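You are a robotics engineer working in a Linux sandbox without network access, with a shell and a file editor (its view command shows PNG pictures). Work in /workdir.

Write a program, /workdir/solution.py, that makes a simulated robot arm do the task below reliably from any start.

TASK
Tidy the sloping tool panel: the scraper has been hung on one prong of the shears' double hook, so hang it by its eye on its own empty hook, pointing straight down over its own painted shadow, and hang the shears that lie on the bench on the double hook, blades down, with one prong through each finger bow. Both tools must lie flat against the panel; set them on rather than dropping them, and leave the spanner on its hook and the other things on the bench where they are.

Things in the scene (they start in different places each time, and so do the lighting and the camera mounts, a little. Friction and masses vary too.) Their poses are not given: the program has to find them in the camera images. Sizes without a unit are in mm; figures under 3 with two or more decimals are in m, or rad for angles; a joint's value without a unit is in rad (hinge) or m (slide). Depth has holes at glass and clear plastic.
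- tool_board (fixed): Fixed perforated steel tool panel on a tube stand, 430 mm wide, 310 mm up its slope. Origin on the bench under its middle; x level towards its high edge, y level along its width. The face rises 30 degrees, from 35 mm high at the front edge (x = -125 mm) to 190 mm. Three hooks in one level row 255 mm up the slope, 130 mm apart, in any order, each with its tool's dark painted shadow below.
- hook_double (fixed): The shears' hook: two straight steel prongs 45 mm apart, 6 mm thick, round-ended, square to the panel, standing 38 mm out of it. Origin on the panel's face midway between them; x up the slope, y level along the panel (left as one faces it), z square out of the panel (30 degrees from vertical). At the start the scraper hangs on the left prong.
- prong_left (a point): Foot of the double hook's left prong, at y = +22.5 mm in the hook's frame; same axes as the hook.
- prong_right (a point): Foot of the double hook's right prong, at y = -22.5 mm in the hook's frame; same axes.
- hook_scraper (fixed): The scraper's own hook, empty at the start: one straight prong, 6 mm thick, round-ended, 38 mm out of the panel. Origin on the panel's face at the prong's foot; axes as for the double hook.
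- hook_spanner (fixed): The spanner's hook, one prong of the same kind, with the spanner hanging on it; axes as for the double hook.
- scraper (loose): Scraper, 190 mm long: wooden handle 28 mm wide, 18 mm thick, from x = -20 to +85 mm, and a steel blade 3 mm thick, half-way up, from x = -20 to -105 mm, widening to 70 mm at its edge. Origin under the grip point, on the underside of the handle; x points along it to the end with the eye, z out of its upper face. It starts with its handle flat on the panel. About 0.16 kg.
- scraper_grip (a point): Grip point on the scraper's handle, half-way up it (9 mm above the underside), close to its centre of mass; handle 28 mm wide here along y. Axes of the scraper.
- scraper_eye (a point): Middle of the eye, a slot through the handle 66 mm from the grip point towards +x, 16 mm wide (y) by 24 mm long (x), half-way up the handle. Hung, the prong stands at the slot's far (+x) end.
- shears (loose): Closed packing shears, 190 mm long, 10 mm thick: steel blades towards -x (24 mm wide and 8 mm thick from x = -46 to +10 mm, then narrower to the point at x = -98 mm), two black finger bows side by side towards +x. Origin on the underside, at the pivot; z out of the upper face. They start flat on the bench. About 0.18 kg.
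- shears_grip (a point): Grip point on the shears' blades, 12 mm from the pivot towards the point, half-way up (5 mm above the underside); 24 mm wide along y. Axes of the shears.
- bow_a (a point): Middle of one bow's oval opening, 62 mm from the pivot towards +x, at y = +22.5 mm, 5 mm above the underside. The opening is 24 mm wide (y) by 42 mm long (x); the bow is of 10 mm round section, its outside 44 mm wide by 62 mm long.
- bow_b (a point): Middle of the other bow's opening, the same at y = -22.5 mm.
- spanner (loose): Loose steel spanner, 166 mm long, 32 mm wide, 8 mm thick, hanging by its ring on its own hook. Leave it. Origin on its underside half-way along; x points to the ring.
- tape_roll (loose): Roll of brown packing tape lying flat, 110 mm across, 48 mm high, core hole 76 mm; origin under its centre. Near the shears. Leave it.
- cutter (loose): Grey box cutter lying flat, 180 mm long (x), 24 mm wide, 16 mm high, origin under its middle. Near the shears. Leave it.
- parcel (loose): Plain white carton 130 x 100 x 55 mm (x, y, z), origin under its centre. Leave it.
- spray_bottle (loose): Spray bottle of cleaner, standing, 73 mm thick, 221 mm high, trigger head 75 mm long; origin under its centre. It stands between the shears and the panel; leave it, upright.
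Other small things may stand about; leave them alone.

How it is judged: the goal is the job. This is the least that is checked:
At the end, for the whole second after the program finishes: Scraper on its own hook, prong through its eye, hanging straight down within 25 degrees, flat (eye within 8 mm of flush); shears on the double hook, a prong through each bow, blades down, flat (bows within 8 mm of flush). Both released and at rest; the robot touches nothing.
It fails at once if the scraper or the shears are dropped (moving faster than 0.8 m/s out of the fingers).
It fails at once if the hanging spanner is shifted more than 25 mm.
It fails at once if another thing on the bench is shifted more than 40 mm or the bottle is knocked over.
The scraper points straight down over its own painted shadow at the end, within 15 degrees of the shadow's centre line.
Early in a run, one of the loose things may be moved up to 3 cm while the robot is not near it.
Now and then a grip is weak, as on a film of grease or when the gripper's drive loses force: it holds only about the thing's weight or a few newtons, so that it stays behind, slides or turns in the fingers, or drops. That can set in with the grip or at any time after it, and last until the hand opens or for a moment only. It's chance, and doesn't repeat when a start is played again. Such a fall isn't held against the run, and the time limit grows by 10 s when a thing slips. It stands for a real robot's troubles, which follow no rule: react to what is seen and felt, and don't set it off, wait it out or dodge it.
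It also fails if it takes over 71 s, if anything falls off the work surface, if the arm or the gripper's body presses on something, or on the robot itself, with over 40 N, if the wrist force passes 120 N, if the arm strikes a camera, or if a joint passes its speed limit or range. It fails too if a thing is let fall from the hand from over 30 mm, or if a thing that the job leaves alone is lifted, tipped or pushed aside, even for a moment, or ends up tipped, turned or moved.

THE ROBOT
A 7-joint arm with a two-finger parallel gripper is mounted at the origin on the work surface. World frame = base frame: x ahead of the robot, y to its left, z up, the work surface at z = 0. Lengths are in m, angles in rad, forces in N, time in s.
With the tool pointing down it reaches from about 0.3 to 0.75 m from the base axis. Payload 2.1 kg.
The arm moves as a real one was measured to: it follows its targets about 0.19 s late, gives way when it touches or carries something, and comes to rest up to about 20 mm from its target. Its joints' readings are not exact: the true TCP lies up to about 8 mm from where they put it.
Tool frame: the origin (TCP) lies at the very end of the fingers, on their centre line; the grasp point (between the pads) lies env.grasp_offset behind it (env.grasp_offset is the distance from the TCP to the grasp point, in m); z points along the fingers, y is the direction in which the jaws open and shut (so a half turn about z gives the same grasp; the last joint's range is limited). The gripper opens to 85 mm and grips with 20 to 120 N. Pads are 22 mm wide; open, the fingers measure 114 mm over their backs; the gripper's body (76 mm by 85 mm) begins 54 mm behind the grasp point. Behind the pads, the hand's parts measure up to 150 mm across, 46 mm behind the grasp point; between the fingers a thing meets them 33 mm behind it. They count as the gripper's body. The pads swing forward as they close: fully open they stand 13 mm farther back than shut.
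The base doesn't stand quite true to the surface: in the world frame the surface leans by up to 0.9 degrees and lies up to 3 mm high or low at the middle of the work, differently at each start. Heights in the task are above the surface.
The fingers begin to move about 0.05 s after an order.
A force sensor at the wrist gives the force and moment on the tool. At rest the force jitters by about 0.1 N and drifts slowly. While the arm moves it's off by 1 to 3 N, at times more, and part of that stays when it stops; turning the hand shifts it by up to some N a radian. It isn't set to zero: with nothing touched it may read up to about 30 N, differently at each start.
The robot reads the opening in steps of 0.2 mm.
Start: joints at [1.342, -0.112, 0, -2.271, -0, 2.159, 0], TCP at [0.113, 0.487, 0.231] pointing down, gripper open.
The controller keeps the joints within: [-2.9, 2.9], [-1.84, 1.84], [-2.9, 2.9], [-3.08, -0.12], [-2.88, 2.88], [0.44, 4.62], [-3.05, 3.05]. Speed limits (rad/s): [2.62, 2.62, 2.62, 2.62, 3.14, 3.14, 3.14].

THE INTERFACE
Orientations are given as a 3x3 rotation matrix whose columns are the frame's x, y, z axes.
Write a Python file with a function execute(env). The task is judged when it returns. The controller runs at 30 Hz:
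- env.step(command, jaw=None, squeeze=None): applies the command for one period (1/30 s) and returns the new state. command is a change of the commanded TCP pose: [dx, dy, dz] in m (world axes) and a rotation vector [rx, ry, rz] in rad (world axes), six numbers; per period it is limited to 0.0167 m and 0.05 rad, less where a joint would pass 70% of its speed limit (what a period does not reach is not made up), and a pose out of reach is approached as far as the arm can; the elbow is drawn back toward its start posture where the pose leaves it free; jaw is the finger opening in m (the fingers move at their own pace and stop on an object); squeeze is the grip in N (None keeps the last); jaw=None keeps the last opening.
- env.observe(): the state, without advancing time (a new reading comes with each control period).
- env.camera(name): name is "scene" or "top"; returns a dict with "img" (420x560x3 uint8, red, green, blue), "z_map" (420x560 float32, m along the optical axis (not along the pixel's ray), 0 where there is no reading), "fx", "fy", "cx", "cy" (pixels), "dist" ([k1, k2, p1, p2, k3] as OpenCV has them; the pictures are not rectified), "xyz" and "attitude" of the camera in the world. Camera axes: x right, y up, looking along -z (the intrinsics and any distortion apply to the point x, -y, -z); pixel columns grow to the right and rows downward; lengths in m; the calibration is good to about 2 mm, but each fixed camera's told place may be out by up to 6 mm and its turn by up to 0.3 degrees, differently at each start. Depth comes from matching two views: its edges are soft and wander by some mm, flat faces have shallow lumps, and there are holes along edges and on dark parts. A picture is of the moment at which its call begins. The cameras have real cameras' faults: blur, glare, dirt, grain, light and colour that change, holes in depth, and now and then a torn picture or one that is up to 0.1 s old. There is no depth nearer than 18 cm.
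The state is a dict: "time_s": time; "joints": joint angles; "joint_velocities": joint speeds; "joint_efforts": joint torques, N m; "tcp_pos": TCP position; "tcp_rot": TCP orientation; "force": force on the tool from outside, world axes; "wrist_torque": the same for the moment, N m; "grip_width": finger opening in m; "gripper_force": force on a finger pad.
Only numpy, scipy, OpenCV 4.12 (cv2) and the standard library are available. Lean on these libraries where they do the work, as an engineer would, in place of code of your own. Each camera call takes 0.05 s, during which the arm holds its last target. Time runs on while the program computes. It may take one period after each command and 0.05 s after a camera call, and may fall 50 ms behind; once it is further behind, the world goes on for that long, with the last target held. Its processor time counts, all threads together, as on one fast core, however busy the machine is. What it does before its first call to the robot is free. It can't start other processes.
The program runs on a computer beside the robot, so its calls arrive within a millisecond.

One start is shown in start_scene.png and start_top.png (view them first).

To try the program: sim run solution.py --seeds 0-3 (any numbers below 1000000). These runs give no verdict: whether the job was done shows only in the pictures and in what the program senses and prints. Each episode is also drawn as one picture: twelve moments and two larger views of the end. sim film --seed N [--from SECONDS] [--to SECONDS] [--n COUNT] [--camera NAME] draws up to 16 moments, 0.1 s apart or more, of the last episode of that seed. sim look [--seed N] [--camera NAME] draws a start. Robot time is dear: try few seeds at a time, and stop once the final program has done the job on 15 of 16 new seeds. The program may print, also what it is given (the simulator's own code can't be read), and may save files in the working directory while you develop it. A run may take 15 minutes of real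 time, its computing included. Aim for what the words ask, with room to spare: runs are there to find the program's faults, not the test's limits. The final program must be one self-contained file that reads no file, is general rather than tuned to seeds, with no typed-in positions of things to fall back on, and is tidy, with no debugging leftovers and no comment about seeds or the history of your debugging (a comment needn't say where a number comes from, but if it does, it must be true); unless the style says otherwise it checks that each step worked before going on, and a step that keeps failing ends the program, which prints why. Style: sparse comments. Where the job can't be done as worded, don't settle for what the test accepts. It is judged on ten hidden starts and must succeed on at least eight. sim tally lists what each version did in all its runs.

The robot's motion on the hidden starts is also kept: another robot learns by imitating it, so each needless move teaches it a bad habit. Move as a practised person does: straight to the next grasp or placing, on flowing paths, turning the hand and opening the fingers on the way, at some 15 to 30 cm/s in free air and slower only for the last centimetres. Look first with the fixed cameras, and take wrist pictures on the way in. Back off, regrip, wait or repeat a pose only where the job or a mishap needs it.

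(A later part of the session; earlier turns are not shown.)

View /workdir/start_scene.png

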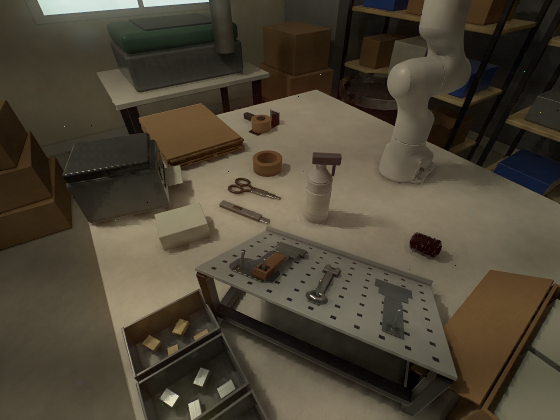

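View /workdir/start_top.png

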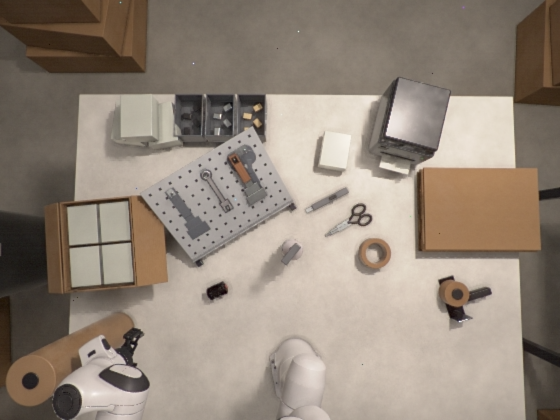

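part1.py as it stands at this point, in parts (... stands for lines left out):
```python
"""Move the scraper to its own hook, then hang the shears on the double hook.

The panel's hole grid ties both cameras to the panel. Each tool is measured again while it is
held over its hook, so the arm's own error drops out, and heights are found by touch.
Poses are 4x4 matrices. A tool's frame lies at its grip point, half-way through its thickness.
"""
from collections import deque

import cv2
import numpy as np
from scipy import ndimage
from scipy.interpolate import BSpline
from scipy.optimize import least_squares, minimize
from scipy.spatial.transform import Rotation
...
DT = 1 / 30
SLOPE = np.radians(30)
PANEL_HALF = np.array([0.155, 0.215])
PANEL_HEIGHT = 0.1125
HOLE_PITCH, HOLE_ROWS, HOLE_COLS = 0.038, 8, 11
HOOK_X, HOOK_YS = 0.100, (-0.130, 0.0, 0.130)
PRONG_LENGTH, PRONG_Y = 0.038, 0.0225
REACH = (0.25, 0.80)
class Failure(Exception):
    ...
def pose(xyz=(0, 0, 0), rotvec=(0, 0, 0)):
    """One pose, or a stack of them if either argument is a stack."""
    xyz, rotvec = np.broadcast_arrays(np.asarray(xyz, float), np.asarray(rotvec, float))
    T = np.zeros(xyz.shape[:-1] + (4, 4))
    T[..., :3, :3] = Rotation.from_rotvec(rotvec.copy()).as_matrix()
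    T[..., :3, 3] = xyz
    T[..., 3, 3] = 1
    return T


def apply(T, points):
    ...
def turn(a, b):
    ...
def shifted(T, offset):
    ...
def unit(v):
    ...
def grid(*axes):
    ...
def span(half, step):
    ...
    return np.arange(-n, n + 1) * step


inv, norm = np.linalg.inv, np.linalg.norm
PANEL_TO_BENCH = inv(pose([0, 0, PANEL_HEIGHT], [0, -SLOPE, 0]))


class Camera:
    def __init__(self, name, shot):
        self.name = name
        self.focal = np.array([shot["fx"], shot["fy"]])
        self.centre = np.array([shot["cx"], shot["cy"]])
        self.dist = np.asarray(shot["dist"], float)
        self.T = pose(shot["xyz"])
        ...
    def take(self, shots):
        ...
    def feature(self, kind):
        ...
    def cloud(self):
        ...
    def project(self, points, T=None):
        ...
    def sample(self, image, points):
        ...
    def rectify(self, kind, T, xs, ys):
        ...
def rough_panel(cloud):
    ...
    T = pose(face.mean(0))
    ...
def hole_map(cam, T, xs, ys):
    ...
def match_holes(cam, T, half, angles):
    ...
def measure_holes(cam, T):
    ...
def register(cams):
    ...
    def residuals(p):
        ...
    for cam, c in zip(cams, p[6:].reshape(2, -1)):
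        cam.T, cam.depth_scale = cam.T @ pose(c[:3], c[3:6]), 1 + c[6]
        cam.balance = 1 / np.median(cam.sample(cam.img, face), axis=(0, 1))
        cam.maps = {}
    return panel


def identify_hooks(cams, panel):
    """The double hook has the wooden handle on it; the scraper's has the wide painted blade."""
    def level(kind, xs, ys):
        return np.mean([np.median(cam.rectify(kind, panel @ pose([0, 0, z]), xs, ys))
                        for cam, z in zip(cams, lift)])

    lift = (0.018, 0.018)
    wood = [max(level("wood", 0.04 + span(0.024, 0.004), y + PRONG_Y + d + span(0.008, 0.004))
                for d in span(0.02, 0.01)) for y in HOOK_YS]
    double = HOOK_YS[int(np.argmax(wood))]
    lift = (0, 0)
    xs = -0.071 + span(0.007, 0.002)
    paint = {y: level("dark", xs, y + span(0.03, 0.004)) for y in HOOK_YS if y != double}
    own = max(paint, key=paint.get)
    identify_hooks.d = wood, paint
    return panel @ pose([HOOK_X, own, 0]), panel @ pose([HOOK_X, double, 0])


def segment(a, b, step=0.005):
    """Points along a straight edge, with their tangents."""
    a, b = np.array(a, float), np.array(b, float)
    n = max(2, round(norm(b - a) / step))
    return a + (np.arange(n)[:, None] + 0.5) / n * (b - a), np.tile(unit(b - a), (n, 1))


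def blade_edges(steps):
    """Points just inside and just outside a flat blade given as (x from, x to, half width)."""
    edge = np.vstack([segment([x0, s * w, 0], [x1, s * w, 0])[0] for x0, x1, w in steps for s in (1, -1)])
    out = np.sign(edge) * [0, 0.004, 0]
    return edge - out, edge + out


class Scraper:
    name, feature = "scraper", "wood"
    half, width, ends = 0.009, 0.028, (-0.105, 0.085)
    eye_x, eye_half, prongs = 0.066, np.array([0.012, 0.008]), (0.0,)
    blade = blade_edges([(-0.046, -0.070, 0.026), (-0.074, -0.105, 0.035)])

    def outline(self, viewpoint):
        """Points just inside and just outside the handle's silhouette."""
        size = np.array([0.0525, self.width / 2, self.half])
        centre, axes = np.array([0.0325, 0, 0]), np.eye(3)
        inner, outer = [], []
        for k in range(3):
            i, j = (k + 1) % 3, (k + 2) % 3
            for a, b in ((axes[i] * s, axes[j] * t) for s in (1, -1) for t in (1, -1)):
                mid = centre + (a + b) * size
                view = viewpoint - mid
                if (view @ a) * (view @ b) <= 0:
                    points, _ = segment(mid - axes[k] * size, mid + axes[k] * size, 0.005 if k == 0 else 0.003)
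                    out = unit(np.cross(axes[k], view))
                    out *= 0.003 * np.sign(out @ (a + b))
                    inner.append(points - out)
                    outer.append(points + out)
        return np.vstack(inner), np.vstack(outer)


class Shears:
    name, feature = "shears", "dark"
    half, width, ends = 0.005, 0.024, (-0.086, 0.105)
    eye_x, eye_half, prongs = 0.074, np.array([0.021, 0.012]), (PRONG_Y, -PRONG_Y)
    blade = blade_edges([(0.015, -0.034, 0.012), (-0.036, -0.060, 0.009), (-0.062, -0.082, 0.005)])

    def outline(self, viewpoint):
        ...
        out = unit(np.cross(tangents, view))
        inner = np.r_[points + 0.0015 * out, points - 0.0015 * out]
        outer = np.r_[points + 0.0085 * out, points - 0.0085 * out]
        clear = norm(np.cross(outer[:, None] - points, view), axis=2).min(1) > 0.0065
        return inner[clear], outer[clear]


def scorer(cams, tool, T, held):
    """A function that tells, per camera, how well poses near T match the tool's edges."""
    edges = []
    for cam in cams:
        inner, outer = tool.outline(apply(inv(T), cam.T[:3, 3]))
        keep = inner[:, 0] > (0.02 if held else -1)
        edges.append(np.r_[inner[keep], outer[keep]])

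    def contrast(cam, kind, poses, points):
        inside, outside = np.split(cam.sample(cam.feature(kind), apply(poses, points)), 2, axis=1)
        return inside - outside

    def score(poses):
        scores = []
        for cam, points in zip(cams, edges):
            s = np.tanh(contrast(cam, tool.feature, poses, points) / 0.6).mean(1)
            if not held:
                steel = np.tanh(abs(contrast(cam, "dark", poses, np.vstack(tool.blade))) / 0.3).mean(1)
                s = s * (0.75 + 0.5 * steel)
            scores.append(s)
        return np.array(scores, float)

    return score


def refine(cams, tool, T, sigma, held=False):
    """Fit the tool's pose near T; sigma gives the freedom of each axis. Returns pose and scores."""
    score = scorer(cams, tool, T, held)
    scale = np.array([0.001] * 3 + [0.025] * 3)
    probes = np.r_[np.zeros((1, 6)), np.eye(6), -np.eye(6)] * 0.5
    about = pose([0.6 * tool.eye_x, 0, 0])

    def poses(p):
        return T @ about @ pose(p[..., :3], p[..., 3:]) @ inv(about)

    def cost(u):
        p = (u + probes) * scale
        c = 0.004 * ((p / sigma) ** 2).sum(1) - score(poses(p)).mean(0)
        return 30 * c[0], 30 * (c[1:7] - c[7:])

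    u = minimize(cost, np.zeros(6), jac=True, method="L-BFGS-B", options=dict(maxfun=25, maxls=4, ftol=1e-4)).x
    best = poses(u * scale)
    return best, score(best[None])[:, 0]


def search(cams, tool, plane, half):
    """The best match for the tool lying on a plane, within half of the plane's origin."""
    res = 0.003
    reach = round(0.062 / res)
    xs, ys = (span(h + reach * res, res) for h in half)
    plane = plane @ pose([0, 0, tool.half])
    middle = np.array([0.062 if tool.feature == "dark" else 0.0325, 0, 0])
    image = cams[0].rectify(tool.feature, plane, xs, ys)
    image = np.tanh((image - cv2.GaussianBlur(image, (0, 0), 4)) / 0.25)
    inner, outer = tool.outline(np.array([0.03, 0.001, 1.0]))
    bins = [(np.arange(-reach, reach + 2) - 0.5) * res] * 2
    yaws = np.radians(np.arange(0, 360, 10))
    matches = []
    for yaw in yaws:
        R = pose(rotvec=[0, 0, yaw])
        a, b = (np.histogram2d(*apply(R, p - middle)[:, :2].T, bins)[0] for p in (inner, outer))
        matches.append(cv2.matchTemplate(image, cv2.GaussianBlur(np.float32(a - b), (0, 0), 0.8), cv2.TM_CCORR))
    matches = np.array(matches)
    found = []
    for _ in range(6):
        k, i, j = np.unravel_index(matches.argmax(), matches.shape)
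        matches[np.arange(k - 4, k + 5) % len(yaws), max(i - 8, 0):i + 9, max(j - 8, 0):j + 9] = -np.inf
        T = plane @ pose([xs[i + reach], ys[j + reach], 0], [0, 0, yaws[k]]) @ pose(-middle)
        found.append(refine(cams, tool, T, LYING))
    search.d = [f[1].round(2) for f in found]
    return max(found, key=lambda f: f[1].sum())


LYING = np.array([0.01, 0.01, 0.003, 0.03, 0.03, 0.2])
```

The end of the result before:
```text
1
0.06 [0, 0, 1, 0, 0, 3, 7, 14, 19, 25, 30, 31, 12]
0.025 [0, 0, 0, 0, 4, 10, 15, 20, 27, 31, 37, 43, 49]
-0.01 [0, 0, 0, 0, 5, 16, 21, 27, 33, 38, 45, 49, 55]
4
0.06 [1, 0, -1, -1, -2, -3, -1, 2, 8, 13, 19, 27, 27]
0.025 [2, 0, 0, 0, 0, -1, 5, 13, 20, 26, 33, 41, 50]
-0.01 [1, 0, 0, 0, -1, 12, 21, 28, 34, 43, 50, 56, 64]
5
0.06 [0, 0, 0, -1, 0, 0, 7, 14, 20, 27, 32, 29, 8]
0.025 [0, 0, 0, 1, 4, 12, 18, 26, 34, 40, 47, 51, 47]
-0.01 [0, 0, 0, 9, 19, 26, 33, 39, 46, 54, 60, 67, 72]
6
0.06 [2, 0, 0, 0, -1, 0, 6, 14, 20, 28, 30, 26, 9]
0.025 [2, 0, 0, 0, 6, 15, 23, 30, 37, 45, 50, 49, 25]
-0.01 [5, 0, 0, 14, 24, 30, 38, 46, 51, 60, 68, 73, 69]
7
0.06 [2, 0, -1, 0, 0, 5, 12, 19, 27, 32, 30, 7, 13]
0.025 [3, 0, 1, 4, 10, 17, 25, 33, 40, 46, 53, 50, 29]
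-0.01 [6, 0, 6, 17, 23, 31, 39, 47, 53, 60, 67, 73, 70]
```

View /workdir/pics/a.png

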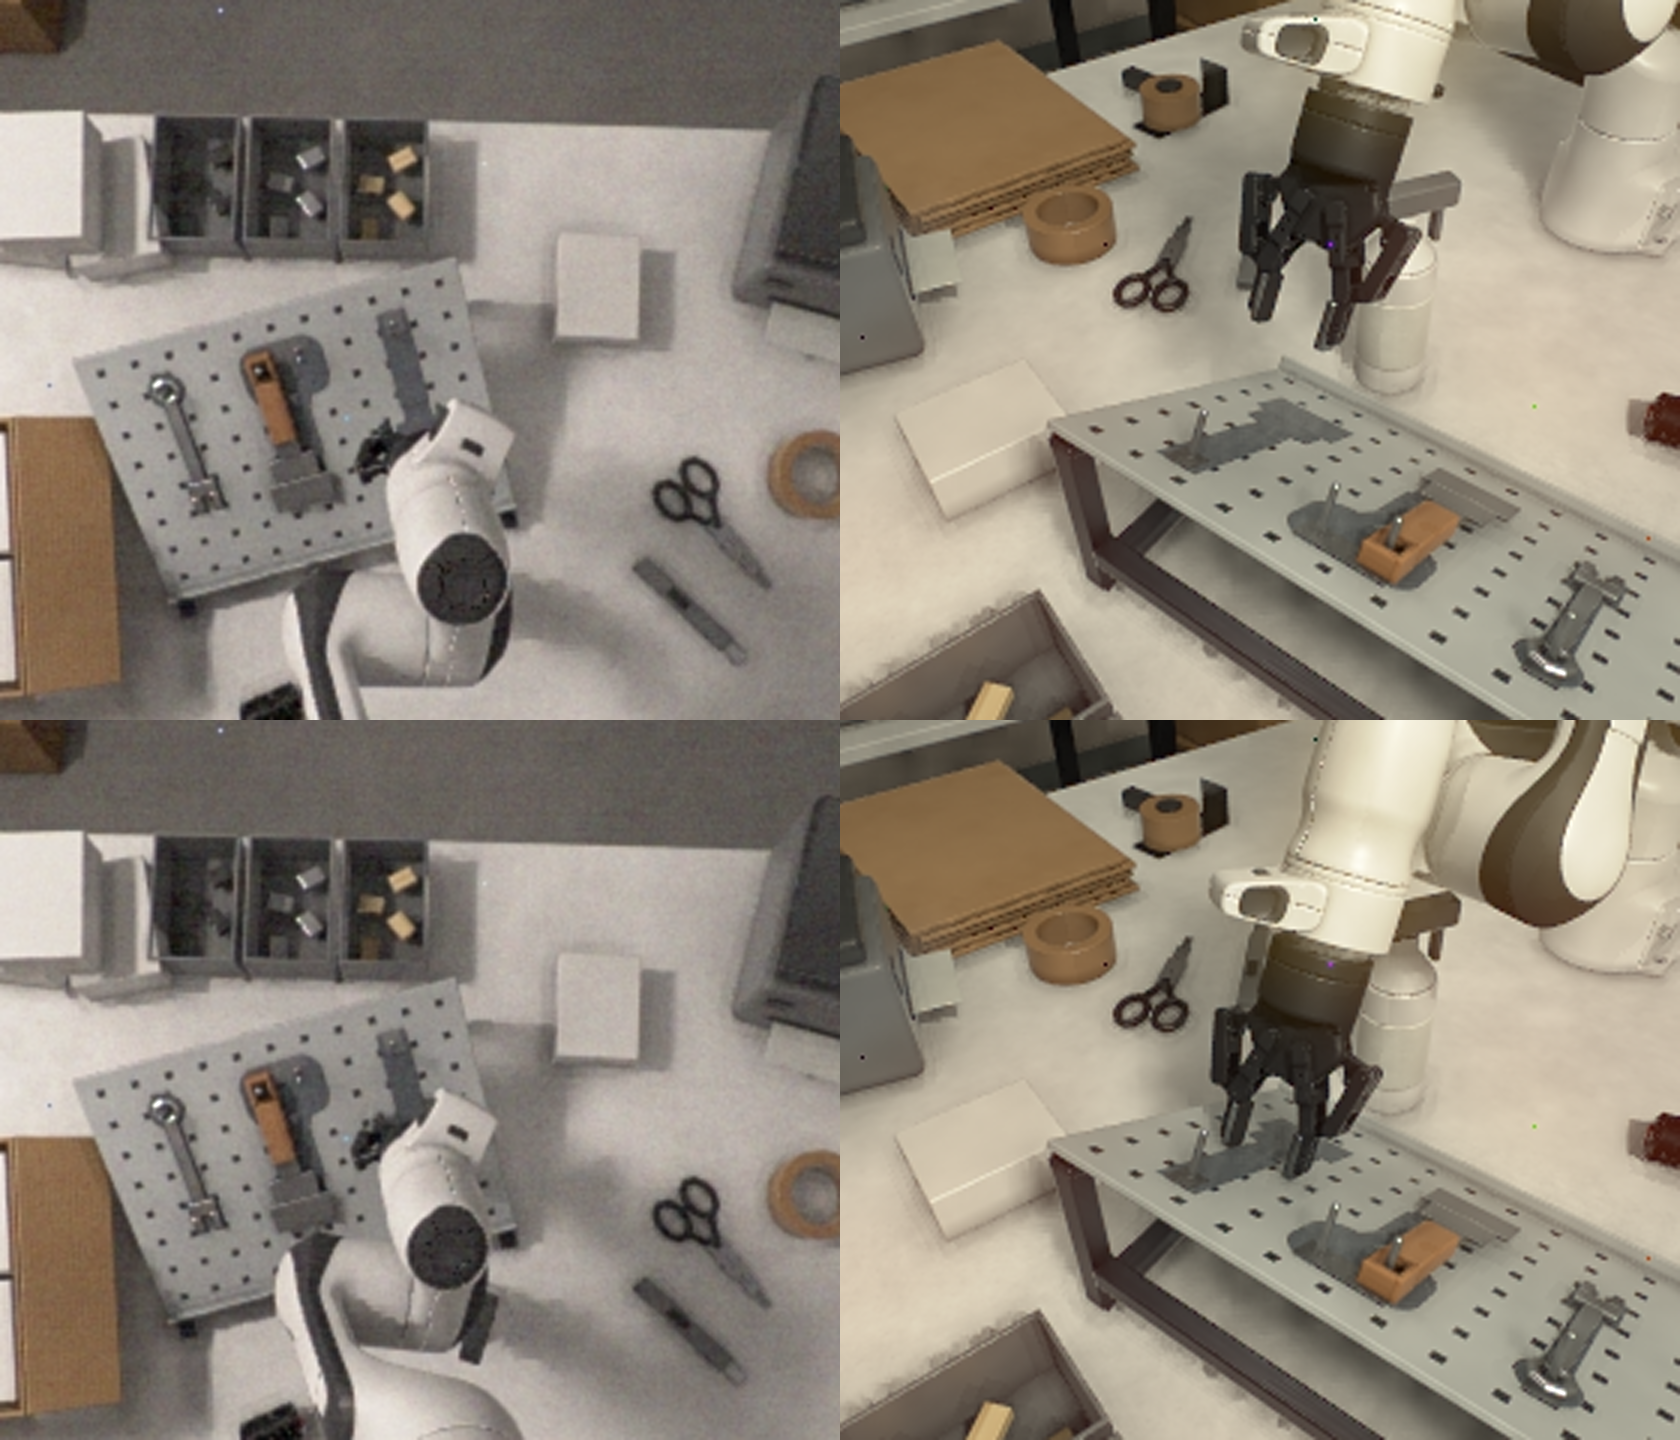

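```bash
cd /workdir; cat > solution.py <<'E'
"""Move the scraper to its own hook, then hang the shears on the double hook.

The panel's hole grid ties both cameras to the panel. Each tool is measured again while it is
held over its hook, so the arm's own error drops out, and heights are found by touch.
Poses are 4x4 matrices. A tool's frame lies at its grip point, half-way through its thickness.
"""
from collections import deque

import cv2
import numpy as np
from numpy.linalg import inv, norm
from scipy.interpolate import BPoly
from scipy.ndimage import gaussian_filter1d
from scipy.optimize import least_squares, minimize
from scipy.spatial import cKDTree
from scipy.spatial.transform import Rotation

cv2.setNumThreads(1)

SLOPE = np.radians(30)
PANEL_HALF = np.array([0.155, 0.215])
PANEL_HEIGHT = 0.1125
HOLE_PITCH, HOLE_ROWS, HOLE_COLS = 0.038, 8, 11
HOOK_X, HOOK_YS = 0.100, (-0.130, 0.0, 0.130)
PRONG_LENGTH, PRONG_RADIUS, PRONG_Y = 0.038, 0.003, 0.0225
REACH = (0.25, 0.80)

DT, LAG = 1 / 30, 0.2
FAST, NEAR, CREEP, ACCELERATION = 0.30, 0.10, 0.025, 0.7
SQUEEZE, JAW_ROOM = 70, 0.026
TOUCH_FORCE, BUMP_FORCE = 4.5, 14
HOVER = PRONG_LENGTH + 0.02
ATTEMPTS, LAST_START = 4, 62

# Modified Denavit-Hartenberg rows: a, d, alpha.
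LINKS = [(0, 0.333, 0), (0, 0, -np.pi / 2), (0, 0.316, np.pi / 2), (0.0825, 0, np.pi / 2),
         (-0.0825, 0.384, -np.pi / 2), (0, 0, np.pi / 2), (0.088, 0, np.pi / 2)]
# How far each joint trails its target because of dry friction.
JOINT_SLACK = np.array([0.003, 0.016, 0.003, 0.017, 0.02, 0.018, 0.022])
# Spheres (x, y, z, radius) that cover the hand, in the TCP frame.
HAND = np.array([[0, 0.028, -0.012, 0.015], [0, -0.028, -0.012, 0.015], [0, 0.04, -0.065, 0.035],
                 [0, -0.04, -0.065, 0.035], [0, 0, -0.13, 0.05], [0, 0, -0.21, 0.08], [0, 0, -0.3, 0.1]])

# Freedom (x, y, z, roll, pitch, yaw) allowed when a tool's pose is fitted.
LYING = np.array([0.01, 0.01, 0.003, 0.03, 0.03, 0.2])
PROPPED = np.array([0.02, 0.02, 0.02, 0.3, 0.3, 0.3])
HELD = np.array([0.02, 0.02, 0.02, 0.015, 0.04, 0.02])


class Failure(Exception):
    """The job cannot go on."""


class Mishap(Exception):
    """A step went wrong and can be tried again."""


# ---------------------------------------------------------------- geometry

def pose(xyz=(0, 0, 0), rotvec=(0, 0, 0)):
    """One pose, or a stack of them if either argument is a stack."""
    xyz, rotvec = np.broadcast_arrays(np.asarray(xyz, float), np.asarray(rotvec, float))
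    T = np.zeros(xyz.shape[:-1] + (4, 4))
    T[..., :3, :3] = Rotation.from_rotvec(rotvec.copy()).as_matrix()
    T[..., :3, 3] = xyz
    T[..., 3, 3] = 1
    return T


def apply(T, points):
    origin = T[:, None, :3, 3] if T.ndim > 2 else T[:3, 3]
    return np.asarray(points) @ np.swapaxes(T[..., :3, :3], -1, -2) + origin


def difference(a, b):
    """Shift and rotation vector, in world axes, from pose a to pose b."""
    turn = Rotation.from_matrix(b[..., :3, :3] @ np.swapaxes(a[..., :3, :3], -1, -2)).as_rotvec()
    return np.concatenate([b[..., :3, 3] - a[..., :3, 3], turn], -1)


def moved(T, change):
    out = pose(rotvec=change[..., 3:]) @ T
    out[..., :3, 3] = T[..., :3, 3] + change[..., :3]
    return out


def line(a, b, n=12):
    return moved(a, np.linspace(0, 1, n)[:, None] * difference(a, b))


def unit(v):
    return v / norm(v, axis=-1, keepdims=True)


def grid(*axes):
    return np.stack(np.meshgrid(*axes, indexing="ij"), -1)


def span(half, step):
    n = round(half / step)
    return np.arange(-n, n + 1) * step


def smoothstep(u):
    u = np.clip(u, 0, 1)
    return u * u * (3 - 2 * u)


def beyond(value, threshold):
    return value - np.clip(value, -threshold, threshold)


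FLIP = pose(rotvec=[np.pi, 0, 0])
PANEL_TO_BENCH = inv(pose([0, 0, PANEL_HEIGHT], [0, -SLOPE, 0]))


def lean_and_yaw(hand):
    """Split a hand's attitude. The yaw is unwrapped about the arm's heading, as the last joint needs."""
    up = -hand[:3, 2]
    lean = np.cross([0, 0, 1], up) / np.sinc(np.arccos(min(up[2], 1)) / np.pi)
    x = apply(pose(rotvec=-lean), hand[:3, 0])
    heading = np.arctan2(hand[1, 3], hand[0, 3])
    return lean, heading + np.clip((np.arctan2(x[1], x[0]) - heading + np.pi) % (2 * np.pi) - np.pi, -2.9, 2.9)


def hand_pose(xyz, lean, yaw):
    return pose(xyz, lean) @ pose(rotvec=np.multiply.outer(yaw, [0, 0, 1])) @ FLIP


def pad_setback(opening):
    """How far the fingertips stand behind the TCP at this opening."""
    link, shut = 0.057, np.radians(-6)
    return link * (np.cos(shut) - np.cos(np.arcsin(opening / 2 / link + np.sin(shut))))


E
python3 - <<'E'
s=open('/workdir/part1.py').read()
body=s[s.index('class Camera:'):s.index('def identify_hooks')]
body=body.replace("    register.p = p\n","")
tools=s[s.index('def segment('):s.index('LYING = np.array')]
tools=tools.replace("    search.d = [f[1].round(2) for f in found]\n","")
tools=tools.replace('middle = np.array([0.062 if tool.feature == "dark" else 0.0325, 0, 0])','middle = np.array([tool.middle, 0, 0])')
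tools=tools.replace("half, width, ends = 0.009, 0.028, (-0.105, 0.085)","half, width, ends, middle = 0.009, 0.028, (-0.105, 0.085), 0.0325")
tools=tools.replace("half, width, ends = 0.005, 0.024, (-0.086, 0.105)","half, width, ends, middle = 0.005, 0.024, (-0.086, 0.105), 0.062")
tools=tools.replace("np.array([0.0325, 0, 0]), np.eye(3)","np.array([self.middle, 0, 0]), np.eye(3)")
tools=tools.replace("about = pose([0.6 * tool.eye_x, 0, 0])","about = pose([tool.middle, 0, 0])")
open('/workdir/solution.py','a').write('# ---------------------------------------------------------------- cameras and panel\n\n'+body+'''def identify_hooks(cams, panel):
    """The scraper's hook has the wide painted blade; the double hook has the wooden handle on it."""
    def level(kind, x, y, z, half):
        T = panel @ pose([x, y, z])
        return np.mean([np.median(cam.rectify(kind, T, *(span(h, 0.002) for h in half))) for cam in cams])

    wood = {y: max(level("wood", 0.04, y + PRONG_Y + d, 0.018, (0.024, 0.008)) for d in span(0.02, 0.01))
            for y in HOOK_YS}
    double = max(wood, key=wood.get)
    paint = {y: level("dark", -0.071, y, 0, (0.007, 0.03)) for y in HOOK_YS if y != double}
    if wood[double] < 0.2 or np.ptp(list(paint.values())) < 0.08:
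        raise Failure("the hooks cannot be told apart")
    return panel @ pose([HOOK_X, max(paint, key=paint.get), 0]), panel @ pose([HOOK_X, double, 0])


# ---------------------------------------------------------------- tools

'''+tools)
E
cat >> solution.py <<'E'
def fit_held(cams, tool, expected, slides, pitches):
    """Fit a tool that may have slid or turned about the pads from where it is expected."""
    found = []
    shifts = pose(grid(span(slides, 0.004), span(0.012, 0.004), span(0.012, 0.004)).reshape(-1, 3))
    for pitch in pitches:
        T = expected @ pose(rotvec=[0, pitch, 0])
        scores = scorer(cams, tool, T, True, every=3)(T @ shifts).sum(0)
        found.append((scores.max(), T @ shifts[scores.argmax()]))
    sigma = HELD if len(pitches) == 1 else HELD * [1, 1, 1, 1, 5, 1]
    return refine(cams, tool, max(found, key=lambda f: f[0])[1], sigma, True)


def hangs(tool, T, hook):
    """Whether a tool at T lies flat, points down and has a prong through each opening."""
    prongs = apply(inv(T) @ hook, [[0, y, 0] for y in tool.prongs])
    off = prongs[:, :2] - [[tool.eye_x, y] for y in tool.prongs]
    local = inv(hook) @ T
    gap = apply(local, [tool.eye_x, 0, 0])[2] - tool.half
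    return bool((abs(off) < tool.eye_half + 0.001).all() and gap < 0.007 and local[0, 0] > np.cos(np.radians(10)))


# ---------------------------------------------------------------- arm

def joint_frames(joints):
    T, frames = np.eye(4), []
    for (a, d, alpha), q in zip(LINKS, joints):
        ca, sa, c, s = np.cos(alpha), np.sin(alpha), np.cos(q), np.sin(q)
        T = T @ [[c, -s, 0, a], [s * ca, c * ca, -sa, -d * sa], [s * sa, c * sa, ca, d * ca], [0, 0, 0, 1]]
        frames.append(T)
    return np.array(frames)


def timed(path, limits):
    """Resample a path to one pose per period. It starts and ends at rest and slows for bends."""
    steps = difference(path[:-1], path[1:])
    ds = np.maximum(norm(steps[:, :3], axis=1), 0.27 * norm(steps[:, 3:], axis=1))
    keep = ds > 1e-7
    if keep.sum() < 2:
        return path[-1:]
    starts, steps, ds = path[:-1][keep], steps[keep], ds[keep]
    v = np.r_[0, np.broadcast_to(limits, len(path))[1:][keep]]
    bend = norm(np.diff(steps[:, :3] / ds[:, None], axis=0), axis=1) / np.maximum((ds[1:] + ds[:-1]) / 2, 0.004)
    v[1:-1] = np.minimum(v[1:-1], np.sqrt(1.5 * ACCELERATION / (bend + 1e-9)))
    v[-1] = 0
    s = np.r_[0, np.cumsum(ds)]
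    v = np.sqrt((v ** 2 + 2 * ACCELERATION * abs(s[:, None] - s)).min(1))
    t = np.r_[0, np.cumsum(2 * ds / (v[1:] + v[:-1]))]
    along = gaussian_filter1d(np.interp(np.arange(-DT, t[-1] + 3 * DT, DT), t, s), 1.3, mode="nearest")
    along[-1] = s[-1]
    k = np.minimum(np.searchsorted(s, along, "right") - 1, len(ds) - 1)
    return moved(starts[k], steps[k] * ((along - s[k]) / ds[k])[:, None])


class Arm:
    """Makes the TCP follow a reference pose, LAG behind it, in spite of joint friction and sag."""

    def __init__(self, env):
        self.env = env
        self.state = env.observe()
        self.sent = self.pose
        self.jaw = None
        self.slack, self.bias = np.zeros(7), np.zeros(6)
        self.forces = deque([self.state["force"]], maxlen=15)
        self.halt()

    @property
    def pose(self):
        T = pose(self.state["tcp_pos"])
        T[:3, :3] = self.state["tcp_rot"]
        return T

    @property
    def jolt(self):
        """The force less what it was a moment ago, which removes the sensor's offset and drift."""
        return self.state["force"] - np.median(list(self.forces)[:8], axis=0)

    def jacobian(self):
        frames = joint_frames(self.state["joints"])
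        axes = frames[:, :3, 2]
        return np.c_[np.cross(axes, self.state["tcp_pos"] - frames[:, :3, 3]), axes].T

    def halt(self):
        self.ref = self.pose
        self.history = deque([(self.state["time_s"], self.ref, np.zeros(6))], maxlen=12)

    def step(self, ref, track=True):
        self.state = self.env.observe()
        now = self.state["time_s"]
        advance = difference(self.ref, ref)
        self.history.append((now, self.ref, advance))
        self.ref = ref
        then, past, change = next((h for h in reversed(self.history) if h[0] <= now - LAG), self.history[0])
        error = difference(self.pose, moved(past, change * np.clip((now - LAG - then) / DT, 0, 1))) * track
        error = np.clip(error, *np.outer([-1, 1], [0.02] * 3 + [0.06] * 3))
        slow = 1 / (1 + (norm(change[:3]) / DT / 0.06) ** 2)
        J = self.jacobian()
        urge = 6 * advance + 6 * DT * slow * beyond(error, np.array([0.0005] * 3 + [0.004] * 3))
        self.slack = np.clip(self.slack + np.linalg.pinv(J, 0.01) @ urge, -JOINT_SLACK, JOINT_SLACK)
        self.bias += 2.5 * DT * slow * error
        command = difference(self.sent, moved(ref, J @ self.slack + self.bias + 0.6 * error))
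        command /= max(1, norm(command[:3]) / 0.0166, norm(command[3:]) / 0.0499)
        self.sent = moved(self.sent, command)
        self.state = self.env.step(command, jaw=self.jaw, squeeze=SQUEEZE)
        self.forces.append(self.state["force"])

    def settle(self, watch=lambda: False):
        for i in range(24):
            self.step(self.ref)
            if watch() or i * DT >= LAG - DT and norm(self.jacobian()[:3] @ self.state["joint_velocities"]) < 0.012:
                break

    def follow(self, path, limits, watch):
        """Run along the path until watch() is true, and say whether it was."""
        for ref in timed(path, limits):
            self.step(ref)
            if watch():
                self.halt()
                return True
        return False


# ---------------------------------------------------------------- the job

class Job:
    def __init__(self, env):
        self.env = env
        self.arm = Arm(env)
        self.held = None
        self.grip = None
        shots = {name: [env.camera(name) for _ in range(3)] for name in ("top", "scene")}
        self.cams = [Camera(name, s[0]) for name, s in shots.items()]
        for cam in self.cams:
            cam.take(shots[cam.name])
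        self.panel = register(self.cams)
        bench = self.panel @ PANEL_TO_BENCH
        x, y, _ = apply(inv(bench), [np.mean(REACH) - 0.05, 0, 0])
        self.bench = bench @ pose([x, y, 0], [0, 0, -np.arctan2(bench[1, 0], bench[0, 0])])
        self.tools = Scraper(), Shears()
        self.hooks = dict(zip(self.tools, identify_hooks(self.cams, self.panel)))
        self.last_seen = {tool: self.search_everywhere(tool) for tool in self.tools}
        self.clutter = np.empty((0, 3))
        self.map_obstacles()

    # Seeing

    def look(self):
        for cam in self.cams:
            cam.take([self.env.camera(cam.name)])

    def map_obstacles(self):
        points = np.vstack([cam.cloud() for cam in self.cams])
        height = apply(inv(self.bench), points)[:, 2]
        points = points[(height > 0.025) & (height < 0.45) & (norm(points[:, :2], axis=1) < 0.9)]
        joints = np.r_[[[0, 0, 0]], joint_frames(self.arm.state["joints"])[:, :3, 3], [self.arm.pose[:3, 3]]]
        robot = cKDTree(np.linspace(joints[:-1], joints[1:], 10).reshape(-1, 3))
        points = np.r_[self.clutter, points[np.isinf(robot.query(points, distance_upper_bound=0.15)[0])]]
        cells = np.round(points / 0.012) @ [1, 1e3, 1e6]
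        self.clutter = points[np.unique(cells, return_index=True)[1]]
        self.obstacles = cKDTree(self.clutter)

    def search_everywhere(self, tool):
        T, scores = max(search(self.cams, tool, self.panel, PANEL_HALF),
                        search(self.cams, tool, self.bench, (0.33, 0.6)), key=lambda f: f[1].sum())
        return T if convincing(scores) else None

    def locate(self, tool):
        """Where the tool lies, going by the latest pictures."""
        if self.last_seen[tool] is not None:
            T, scores = refine(self.cams, tool, self.last_seen[tool], LYING)
            if scores.sum() > 0.85 * tool.clear_view:
                return T
        return self.search_everywhere(tool)

    def still_there(self, tool, T, scores):
        for cam, before in reversed(list(zip(self.cams, scores))):
            cam.take([self.env.camera(cam.name)])
            if scorer([cam], tool, T, True)(T[None])[0, 0] > 0.55 * before:
                return True
        return False

    def see_in_hand(self):
        """Measure where the held tool is relative to the TCP as the arm reports it."""
        tool = self.held
        for slides, pitches in ((0.012, [0.0]), (0.032, np.radians(span(60, 12)))):
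            if len(pitches) > 1:
                self.arm.step(self.arm.ref)
            self.look()
            hand = self.arm.pose
            T, scores = fit_held(self.cams, tool, hand @ self.grip, slides, pitches)
            if convincing(scores):
                self.grip = inv(hand) @ T
                return T
        raise Mishap(f"the {tool.name} cannot be seen in the hand")

    # Moving

    def route(self, goal, lift):
        """Straight out by lift, then the shortest arc that clears everything and arrives along the fingers."""
        start = self.arm.ref
        out = start @ pose([0, 0, -lift])
        a, b = out[:3, 3], goal[:3, 3]
        spheres = HAND
        if self.held:
            outline = grid(np.linspace(*self.held.ends, 4), [-0.025, 0.025], [0.0]).reshape(-1, 3)
            spheres = np.r_[HAND, np.c_[apply(self.grip, outline), np.full(len(outline), 0.012)]]
        side = np.cross(b - a, [0, 0, 1]) / max(norm(b - a), 1e-6)
        scale = min(1.0, norm(b - a) / 0.3)
        polygons = np.array([[a, a - h * start[:3, 2], (a + b) / 2 + [0, 0, rise] + bow * side, b - h * goal[:3, 2], b]
                             for h in scale * np.array([0.05, 0.12]) for rise in scale * np.array([0.04, 0.12, 0.22, 0.34])
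                             for bow in scale * span(0.24, 0.12)])
        (lean0, yaw0), (lean1, yaw1) = lean_and_yaw(start), lean_and_yaw(goal)

        def arcs(polygons, n):
            u = np.linspace(0, 1, n)
            w = smoothstep((u - 0.03) / 0.87)
            xyz = BPoly(np.swapaxes(polygons, 0, 1)[:, None], [0, 1])(u)
            return xyz, hand_pose([0, 0, 0], lean0 + np.outer(w, lean1 - lean0), yaw0 + w * (yaw1 - yaw0))

        xyz, attitudes = arcs(polygons, 16)
        centres = xyz[:, :, None] + apply(attitudes, spheres[:, :3])[:, None]
        gap = np.minimum(self.obstacles.query(centres, distance_upper_bound=0.14)[0],
                         apply(inv(self.bench), centres)[..., 2]) - spheres[:, 3]
        cost = norm(np.diff(xyz, axis=0), axis=2).sum(0) + 150 * (np.maximum(0.04 - gap.min(2), 0) ** 2).sum(0)
        xyz, path = arcs(polygons[[cost.argmin()]], 70)
        path[:, :3, 3] = xyz[:, 0]
        return np.r_[line(start, out), path], np.r_[np.full(12, 1.5 * NEAR), np.full(70, FAST)]

    def check_grip(self):
        if self.held and self.arm.state["grip_width"] < 0.006:
            tool, self.held = self.held, None
            raise Mishap(f"the {tool.name} slipped out of the fingers")

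    def check_free(self):
        self.check_grip()
        if norm(self.arm.jolt) > BUMP_FORCE:
            raise Mishap("something is in the way")

    def touched(self, normal):
        self.check_grip()
        return self.arm.jolt @ normal > TOUCH_FORCE or norm(self.arm.jolt) > BUMP_FORCE

    def release(self):
        arm, tool = self.arm, self.held
        self.held = None
        arm.jaw = max(arm.state["grip_width"], tool.width) + JAW_ROOM
        for _ in range(20):
            arm.step(arm.ref, track=False)
            if arm.state["grip_width"] > arm.jaw - 0.012:
                break
        else:
            raise Failure("the fingers do not open")
        arm.halt()

    def withdraw(self, distance):
        self.arm.follow(line(self.arm.ref, self.arm.ref @ pose([0, 0, -distance]), 30), FAST, self.check_grip)
        self.arm.settle()

    # Steps

    def pick(self, tool, T):
        arm = self.arm
        scores = scorer(self.cams, tool, T, True)(T[None])[:, 0]
        support = max((self.panel, self.bench), key=lambda S: S[:3, 2] @ T[:3, 2])
        flat = support[:3, 2] @ T[:3, 2] > np.cos(np.radians(6))
        normal = (support if flat else T)[:3, 2]
        floor = moved(T, np.r_[0, 0, 0, np.cross(T[:3, 2], normal)]) @ pose([0, 0, -tool.half]) @ FLIP
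        floor = hand_pose(floor[:3, 3], *lean_and_yaw(floor))
        opening = arm.jaw = tool.width + JAW_ROOM
        above, slow, deepest = (floor @ pose([0, 0, -h]) for h in (0.05, 0.008, -0.018))
        path, limits = self.route(above, self.lift_needed())
        checked = False

        def watch():
            nonlocal checked
            if not checked and norm(arm.ref[:3, 3] - floor[:3, 3]) < 0.06:
                checked = True
                if not self.still_there(tool, T, scores):
                    raise Mishap(f"the {tool.name} moved")
            if norm(arm.state["tcp_pos"] - floor[:3, 3]) > 0.035:
                return self.check_free()
            return self.touched(normal)

        down = arm.follow(np.r_[path, line(above, slow), line(slow, deepest)],
                          np.r_[limits, np.linspace(2 * NEAR, 2 * CREEP, 12), np.full(12, CREEP)], watch)
        if not down:
            arm.settle(watch)
            arm.halt()
        if (arm.pose[:3, 3] - floor[:3, 3]) @ normal > 0.016:
            raise Mishap(f"the fingers landed on something beside the {tool.name}")

        # The pads swing forward as they close, so the hand rises by as much, and it yields sideways.
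        rise = pad_setback(opening) - pad_setback(tool.width) + 0.001
        start, unloaded, side = arm.ref, arm.state["force"] - arm.jolt, 0.0
        for i in range(30):
            if i >= 3:
                arm.jaw = max(0.0, opening - 0.003 * (i - 2)) if i < 13 else 0.0
                side += 0.0015 * DT * beyond((arm.state["force"] - unloaded) @ start[:3, 1], 3)
            arm.step(start @ pose([0, side, -rise * smoothstep((i + 1) / 5)]))
            if i >= 13 and (arm.state["gripper_force"] > 0.4 * SQUEEZE or i >= 18):
                break
        if abs(arm.state["grip_width"] - tool.width) > 0.008:
            raise Mishap(f"the fingers did not close on the {tool.name}")
        self.held, self.grip = tool, FLIP @ pose([0, 0, tool.half - 0.001])

    def lift_needed(self):
        """How far the hand must back out to be clear of the prongs or of what lies on the bench."""
        x, y, z = apply(inv(self.panel), self.arm.ref[:3, 3])
        if (np.abs([x, y]) < PANEL_HALF).all():
            return max(0.0, PRONG_LENGTH + 0.012 - z)
        return max(0.0, 0.03 - apply(inv(self.bench), self.arm.ref[:3, 3])[2])

    def hang(self):
        arm, tool = self.arm, self.held
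        hook = self.hooks[tool]
        normal = hook[:3, 2]
        seated = tool.eye_x + tool.eye_half[0] - PRONG_RADIUS - 0.0015
        entering = (tool.eye_x + seated) / 2 - 0.003

        def hand_for(x, gap):
            return hook @ pose([-x, 0, tool.half + gap]) @ inv(self.grip)

        arm.follow(*self.route(hand_for(entering, HOVER), self.lift_needed()), self.check_free)
        arm.settle(self.check_grip)
        self.see_in_hand()
        gaps = np.linspace(1, 0, 50) * (HOVER + 0.012) - 0.012
        path = np.array([hand_for(entering + (seated - entering) * smoothstep((0.028 - g) / 0.024), g) for g in gaps])
        path = moved(path, np.outer(smoothstep((gaps - PRONG_LENGTH - 0.006) / 0.014), difference(path[0], arm.ref)))
        limits = np.interp(gaps, [0.004, 0.016, 0.028, 0.036], [CREEP, 0.08, 0.08, 0.05])
        if not arm.follow(path, limits, lambda: self.touched(normal)):
            arm.settle(lambda: self.touched(normal))
            arm.halt()
        gap = (arm.pose[:3, 3] - hand_for(seated, 0)[:3, 3]) @ normal
        if gap > 0.007:
            raise Mishap(f"the {tool.name} stopped {gap * 1000:.0f} mm short of the panel")
        self.last_seen[tool] = arm.pose @ self.grip
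        self.release()

    def is_hung(self, tool):
        if self.last_seen[tool] is None:
            return False
        for _ in range(2):
            T, scores = refine(self.cams, tool, self.last_seen[tool], LYING, True)
            if convincing(scores):
                return hangs(tool, T, self.hooks[tool])
            self.look()
        return False

    def recover(self):
        self.arm.halt()
        self.withdraw(max(self.lift_needed(), 0.02))
        self.look()

    def put_away(self, tool):
        for _ in range(ATTEMPTS):
            if self.arm.state["time_s"] > LAST_START:
                raise Failure(f"no time is left for the {tool.name}")
            try:
                if not self.held:
                    T = self.last_seen[tool] = self.locate(tool)
                    if T is None:
                        raise Mishap(f"the {tool.name} cannot be seen")
                    self.pick(tool, T)
                self.hang()
                if tool is self.tools[-1]:
                    self.withdraw(0.08)
                self.look()
                if self.is_hung(tool):
                    self.map_obstacles()
                    return
                raise Mishap(f"the {tool.name} is not flat on its hook")
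            except Mishap as mishap:
                print(f"{self.arm.state['time_s']:.1f} s: {mishap}")
                self.recover()
        raise Failure(f"{ATTEMPTS} tries did not hang the {tool.name}")

    def run(self):
        for tool in self.tools:
            self.put_away(tool)


def convincing(scores):
    return scores.sum() > 0.6


def execute(env):
    try:
        Job(env).run()
        print("Both tools hang on their hooks.")
    except Failure as failure:
        print(f"Stopped: {failure}.")
E
python3 - <<'E'
s=open('/workdir/solution.py').read()
s=s.replace("def scorer(cams, tool, T, held):","def scorer(cams, tool, T, held, every=1):").replace("np.r_[inner[keep], outer[keep]]","np.r_[inner[keep][::every], outer[keep][::every]]")
s=s.replace('name, feature = "scraper", "wood"','name, feature, clear_view = "scraper", "wood", 1.0').replace('name, feature = "shears", "dark"','name, feature, clear_view = "shears", "dark", 1.35')
open('/workdir/solution.py','w').write(s)
E
cat > dev_tail.py <<'E'

import pickle, traceback
_exec=execute; REC=dict(steps=[],shots=[],ev=[],fits=[]); _J=[]
def _wrap(cls,name,after=None):
    f=getattr(cls,name)
    def g(self,*a,**k):
        if cls is Job and not _J: _J.append(self)
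        REC['ev'].append((_E.observe()['time_s'],name))
        r=f(self,*a,**k)
        if after: after(self,r,*a)
        return r
    setattr(cls,name,g)
def _fmt(L): return np.r_[L[:3,3]*1e3,Rotation.from_matrix(L[:3,:3]).as_euler('xyz',degrees=True)].round(1)
def _t(): return '%.1f'%_E.observe()['time_s']
_wrap(Job,'pick',lambda s,r,*a:print(_t(),'picked w %.1f f %.0f'%(s.arm.state['grip_width']*1e3,s.arm.state['gripper_force']),'hand-tool',_fmt(inv(a[1])@s.arm.pose@FLIP)))
_wrap(Job,'see_in_hand',lambda s,r,*a:print(_t(),'grip',_fmt(FLIP@s.grip)))
for _n in('hang','release','recover','withdraw','still_there','locate'): _wrap(Job,_n)
_fh=fit_held
def fit_held(cams,tool,e,*a):
    T,sc=_fh(cams,tool,e,*a); print('   held fit',tool.name,sc.round(2)); REC['fits'].append((tool.name,len(REC['shots']),e,T)); return T,sc
_h=hangs
def hangs(tool,T,hook):
    r=_h(tool,T,hook); print(_t(),'hangs',tool.name,r,_fmt(inv(hook)@T),scorer(_J[0].cams,tool,T,True)(T[None])[:,0].round(2)); REC['fits'].append((tool.name,len(REC['shots']),T,T)); return r
class _Env:
    def __init__(s,e): s.e=e; s.grasp_offset=e.grasp_offset
    def observe(s): return s.e.observe()
    def camera(s,n):
        st=s.e.observe(); r=s.e.camera(n); REC['shots'].append((n,st,r)); return r
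    def step(s,c,jaw=None,squeeze=None):
        c,jaw,squeeze=FAULT(c,jaw,squeeze,s.e)
        r=s.e.step(c,jaw=jaw,squeeze=squeeze); REC['steps'].append((np.array(c),jaw,r,_J[0].arm.ref if _J else None,bool(_J and _J[0].held))); return r
def FAULT(c,jaw,sq,e): return c,jaw,sq
def execute(env):
    global _E
    _E=env; np.set_printoptions(suppress=True,linewidth=200)
    try: _exec(_Env(env))
    except BaseException: print(traceback.format_exc()); raise
    finally:
        k=int(abs(REC['shots'][0][2]['xyz'][0])*1e6); print('rec',k)
        if _J: REC['panel']=_J[0].panel
        pickle.dump(REC,open(f'/workdir/data/run_{k}.pkl','wb'))
E
cat > go.sh <<'E'
cd /workdir; cat solution.py dev_tail.py $2 > dev.py; sim run dev.py --seeds $1 | tee last.txt
python3 - <<'P'
import re,os
for s,k in re.findall(r'seed (\d+): (?:.|\n)*?rec (\d+)',open('last.txt').read()):
    if os.path.exists(f'data/run_{k}.pkl'): os.rename(f'data/run_{k}.pkl',f'data/r{s}.pkl')
P
E
cat > plot.py <<'E'
import sys,pickle,numpy as np,cv2
import solution as S
R=pickle.load(open(f'data/r{sys.argv[1]}.pkl','rb')); st=R['steps']; P=R['panel'][:3,:3]
t=np.array([s[2]['time_s'] for s in st]); p=np.array([s[2]['tcp_pos'] for s in st]); ref=np.array([s[3][:3,3] for s in st]); f=np.array([s[2]['force'] for s in st]); f-=f[0]
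e=(p-np.array([np.interp(t-.2,t,ref[:,k]) for k in range(3)]).T)@P
rot=np.array([s[2]['tcp_rot'] for s in st]); Rr=np.array([s[3][:3,:3] for s in st]); er=np.degrees(S.Rotation.from_matrix(rot[6:]@Rr[:-6].transpose(0,2,1)).as_rotvec()@P); er=np.r_[np.zeros((6,3)),er]
v=np.r_[0,np.linalg.norm(np.diff(p,axis=0),axis=1)/np.diff(t)]; vc=np.array([np.linalg.norm(s[0][:3])*30 for s in st])
h=S.apply(np.linalg.inv(R['panel']),p)[:,2]
rows=[('err mm +-10',e*1e3,10),('rot err +-3',er,3),('force +-20',f@P,20),('speed/cmd +-.5',np.c_[v,vc],.5),('h panel,z +-.3',np.c_[h,p[:,2]],.3),('width,gf +-100',np.array([[s[2]['grip_width']*1e3,s[2]['gripper_force']] for s in st]),100)]
W=1900;im=np.full((200*len(rows),W,3),255,np.uint8);k=W/t[-1]
for s in range(int(t[-1])+1): cv2.line(im,(int(s*k),0),(int(s*k),1200),(230,230,230)); cv2.putText(im,str(s),(int(s*k),1195),0,.4,(0,0,0))
for i,(n,y,sc) in enumerate(rows):
    for d in(0,50,100,150): cv2.line(im,(0,i*200+d),(W,i*200+d),(0,0,0) if d==0 else (200,200,200))
    cv2.putText(im,n,(5,i*200+15),0,.5,(0,0,0))
    for c,col in zip(y.T,[(0,0,255),(0,160,0),(255,0,0)]): cv2.polylines(im,[np.int32(np.c_[t*k,i*200+100-np.clip(c/sc,-1,1)*100])],False,col)
for j,(tt,n) in enumerate(R['ev']): cv2.putText(im,'|'+n,(int(tt*k),740+12*(j%5)),0,.4,(0,0,0))
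cv2.imwrite('pics/plot.png',im)
E
bash go.sh 2; python3 plot.py 2
```

View /workdir/pics/plot.png

```text
seed 2: ran (46.4 s, 1.42 s of it while the program computed)
  peaks (forces smoothed over 0.04 s; joint_speed as a share of its limit): {'wrist_N': 13.46, 'joint_speed': 0.55}
  printed:
    4.5 picked w 26.6 f 64 hand-tool [-1.8 -2.9 -7.1  0.8  1.7  0.8]
       held fit scraper [0.43 0.69]
    6.3 grip [-0.8  2.7  7.7  0.2 -0.3  0. ]
    8.0 hangs scraper True [-77.8   0.3   9.3   0.8   0.3  -1.8] [0.43 0.66]
    11.6 picked w 22.2 f 41 hand-tool [ 5.  -2.1  2.7 -0.2 -0.2  0.5]
       held fit shears [0.49 0.66]
    15.2 grip [-12.7   3.1  -2.1   0.2   0.6  -0.3]
    18.8 hangs shears False [-96.5  -0.9   0.9  -0.6   1.3  -0.6] [0.51 0.53]
    18.7 s: the shears is not flat on its hook
    22.1 picked w 22.4 f 48 hand-tool [ 2.4 -4.6 -1.9  0.7 -2.7  0.2]
       held fit shears [0.49 0.69]
    23.5 grip [ 0.4  4.7  1.9  0.  -0.   0.1]
    27.0 hangs shears False [-98.   -2.3   1.3  -0.1   2.    0.7] [0.52 0.51]
    26.9 s: the shears is not flat on its hook
    30.4 picked w 22.4 f 48 hand-tool [ 3.9 -3.9  0.1  0.2 -2.1 -0.1]
       held fit shears [0.5 0.7]
    31.8 grip [ 0.3  4.2  1.2 -0.1 -0.5 -0.3]
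    35.3 hangs shears False [-98.   -3.    1.1  -0.3   2.    1.3] [0.53 0.51]
    35.2 s: the shears is not flat on its hook
    38.8 picked w 22.4 f 48 hand-tool [ 4.3 -4.1  0.1  0.4 -2.  -0.2]
       held fit shears [0.48 0.7 ]
    40.2 grip [-0.8  4.3  1.  -0.1 -0.3 -0.1]
    43.7 hangs shears False [-98.   -2.9   1.1  -0.3   1.9   1.1] [0.52 0.51]
    43.6 s: the shears is not flat on its hook
    Stopped: 4 tries did not hang the shears.
    rec 445569
seed 2 drawn, picture: /workdir/pics/film_10_2.png
1 run
```

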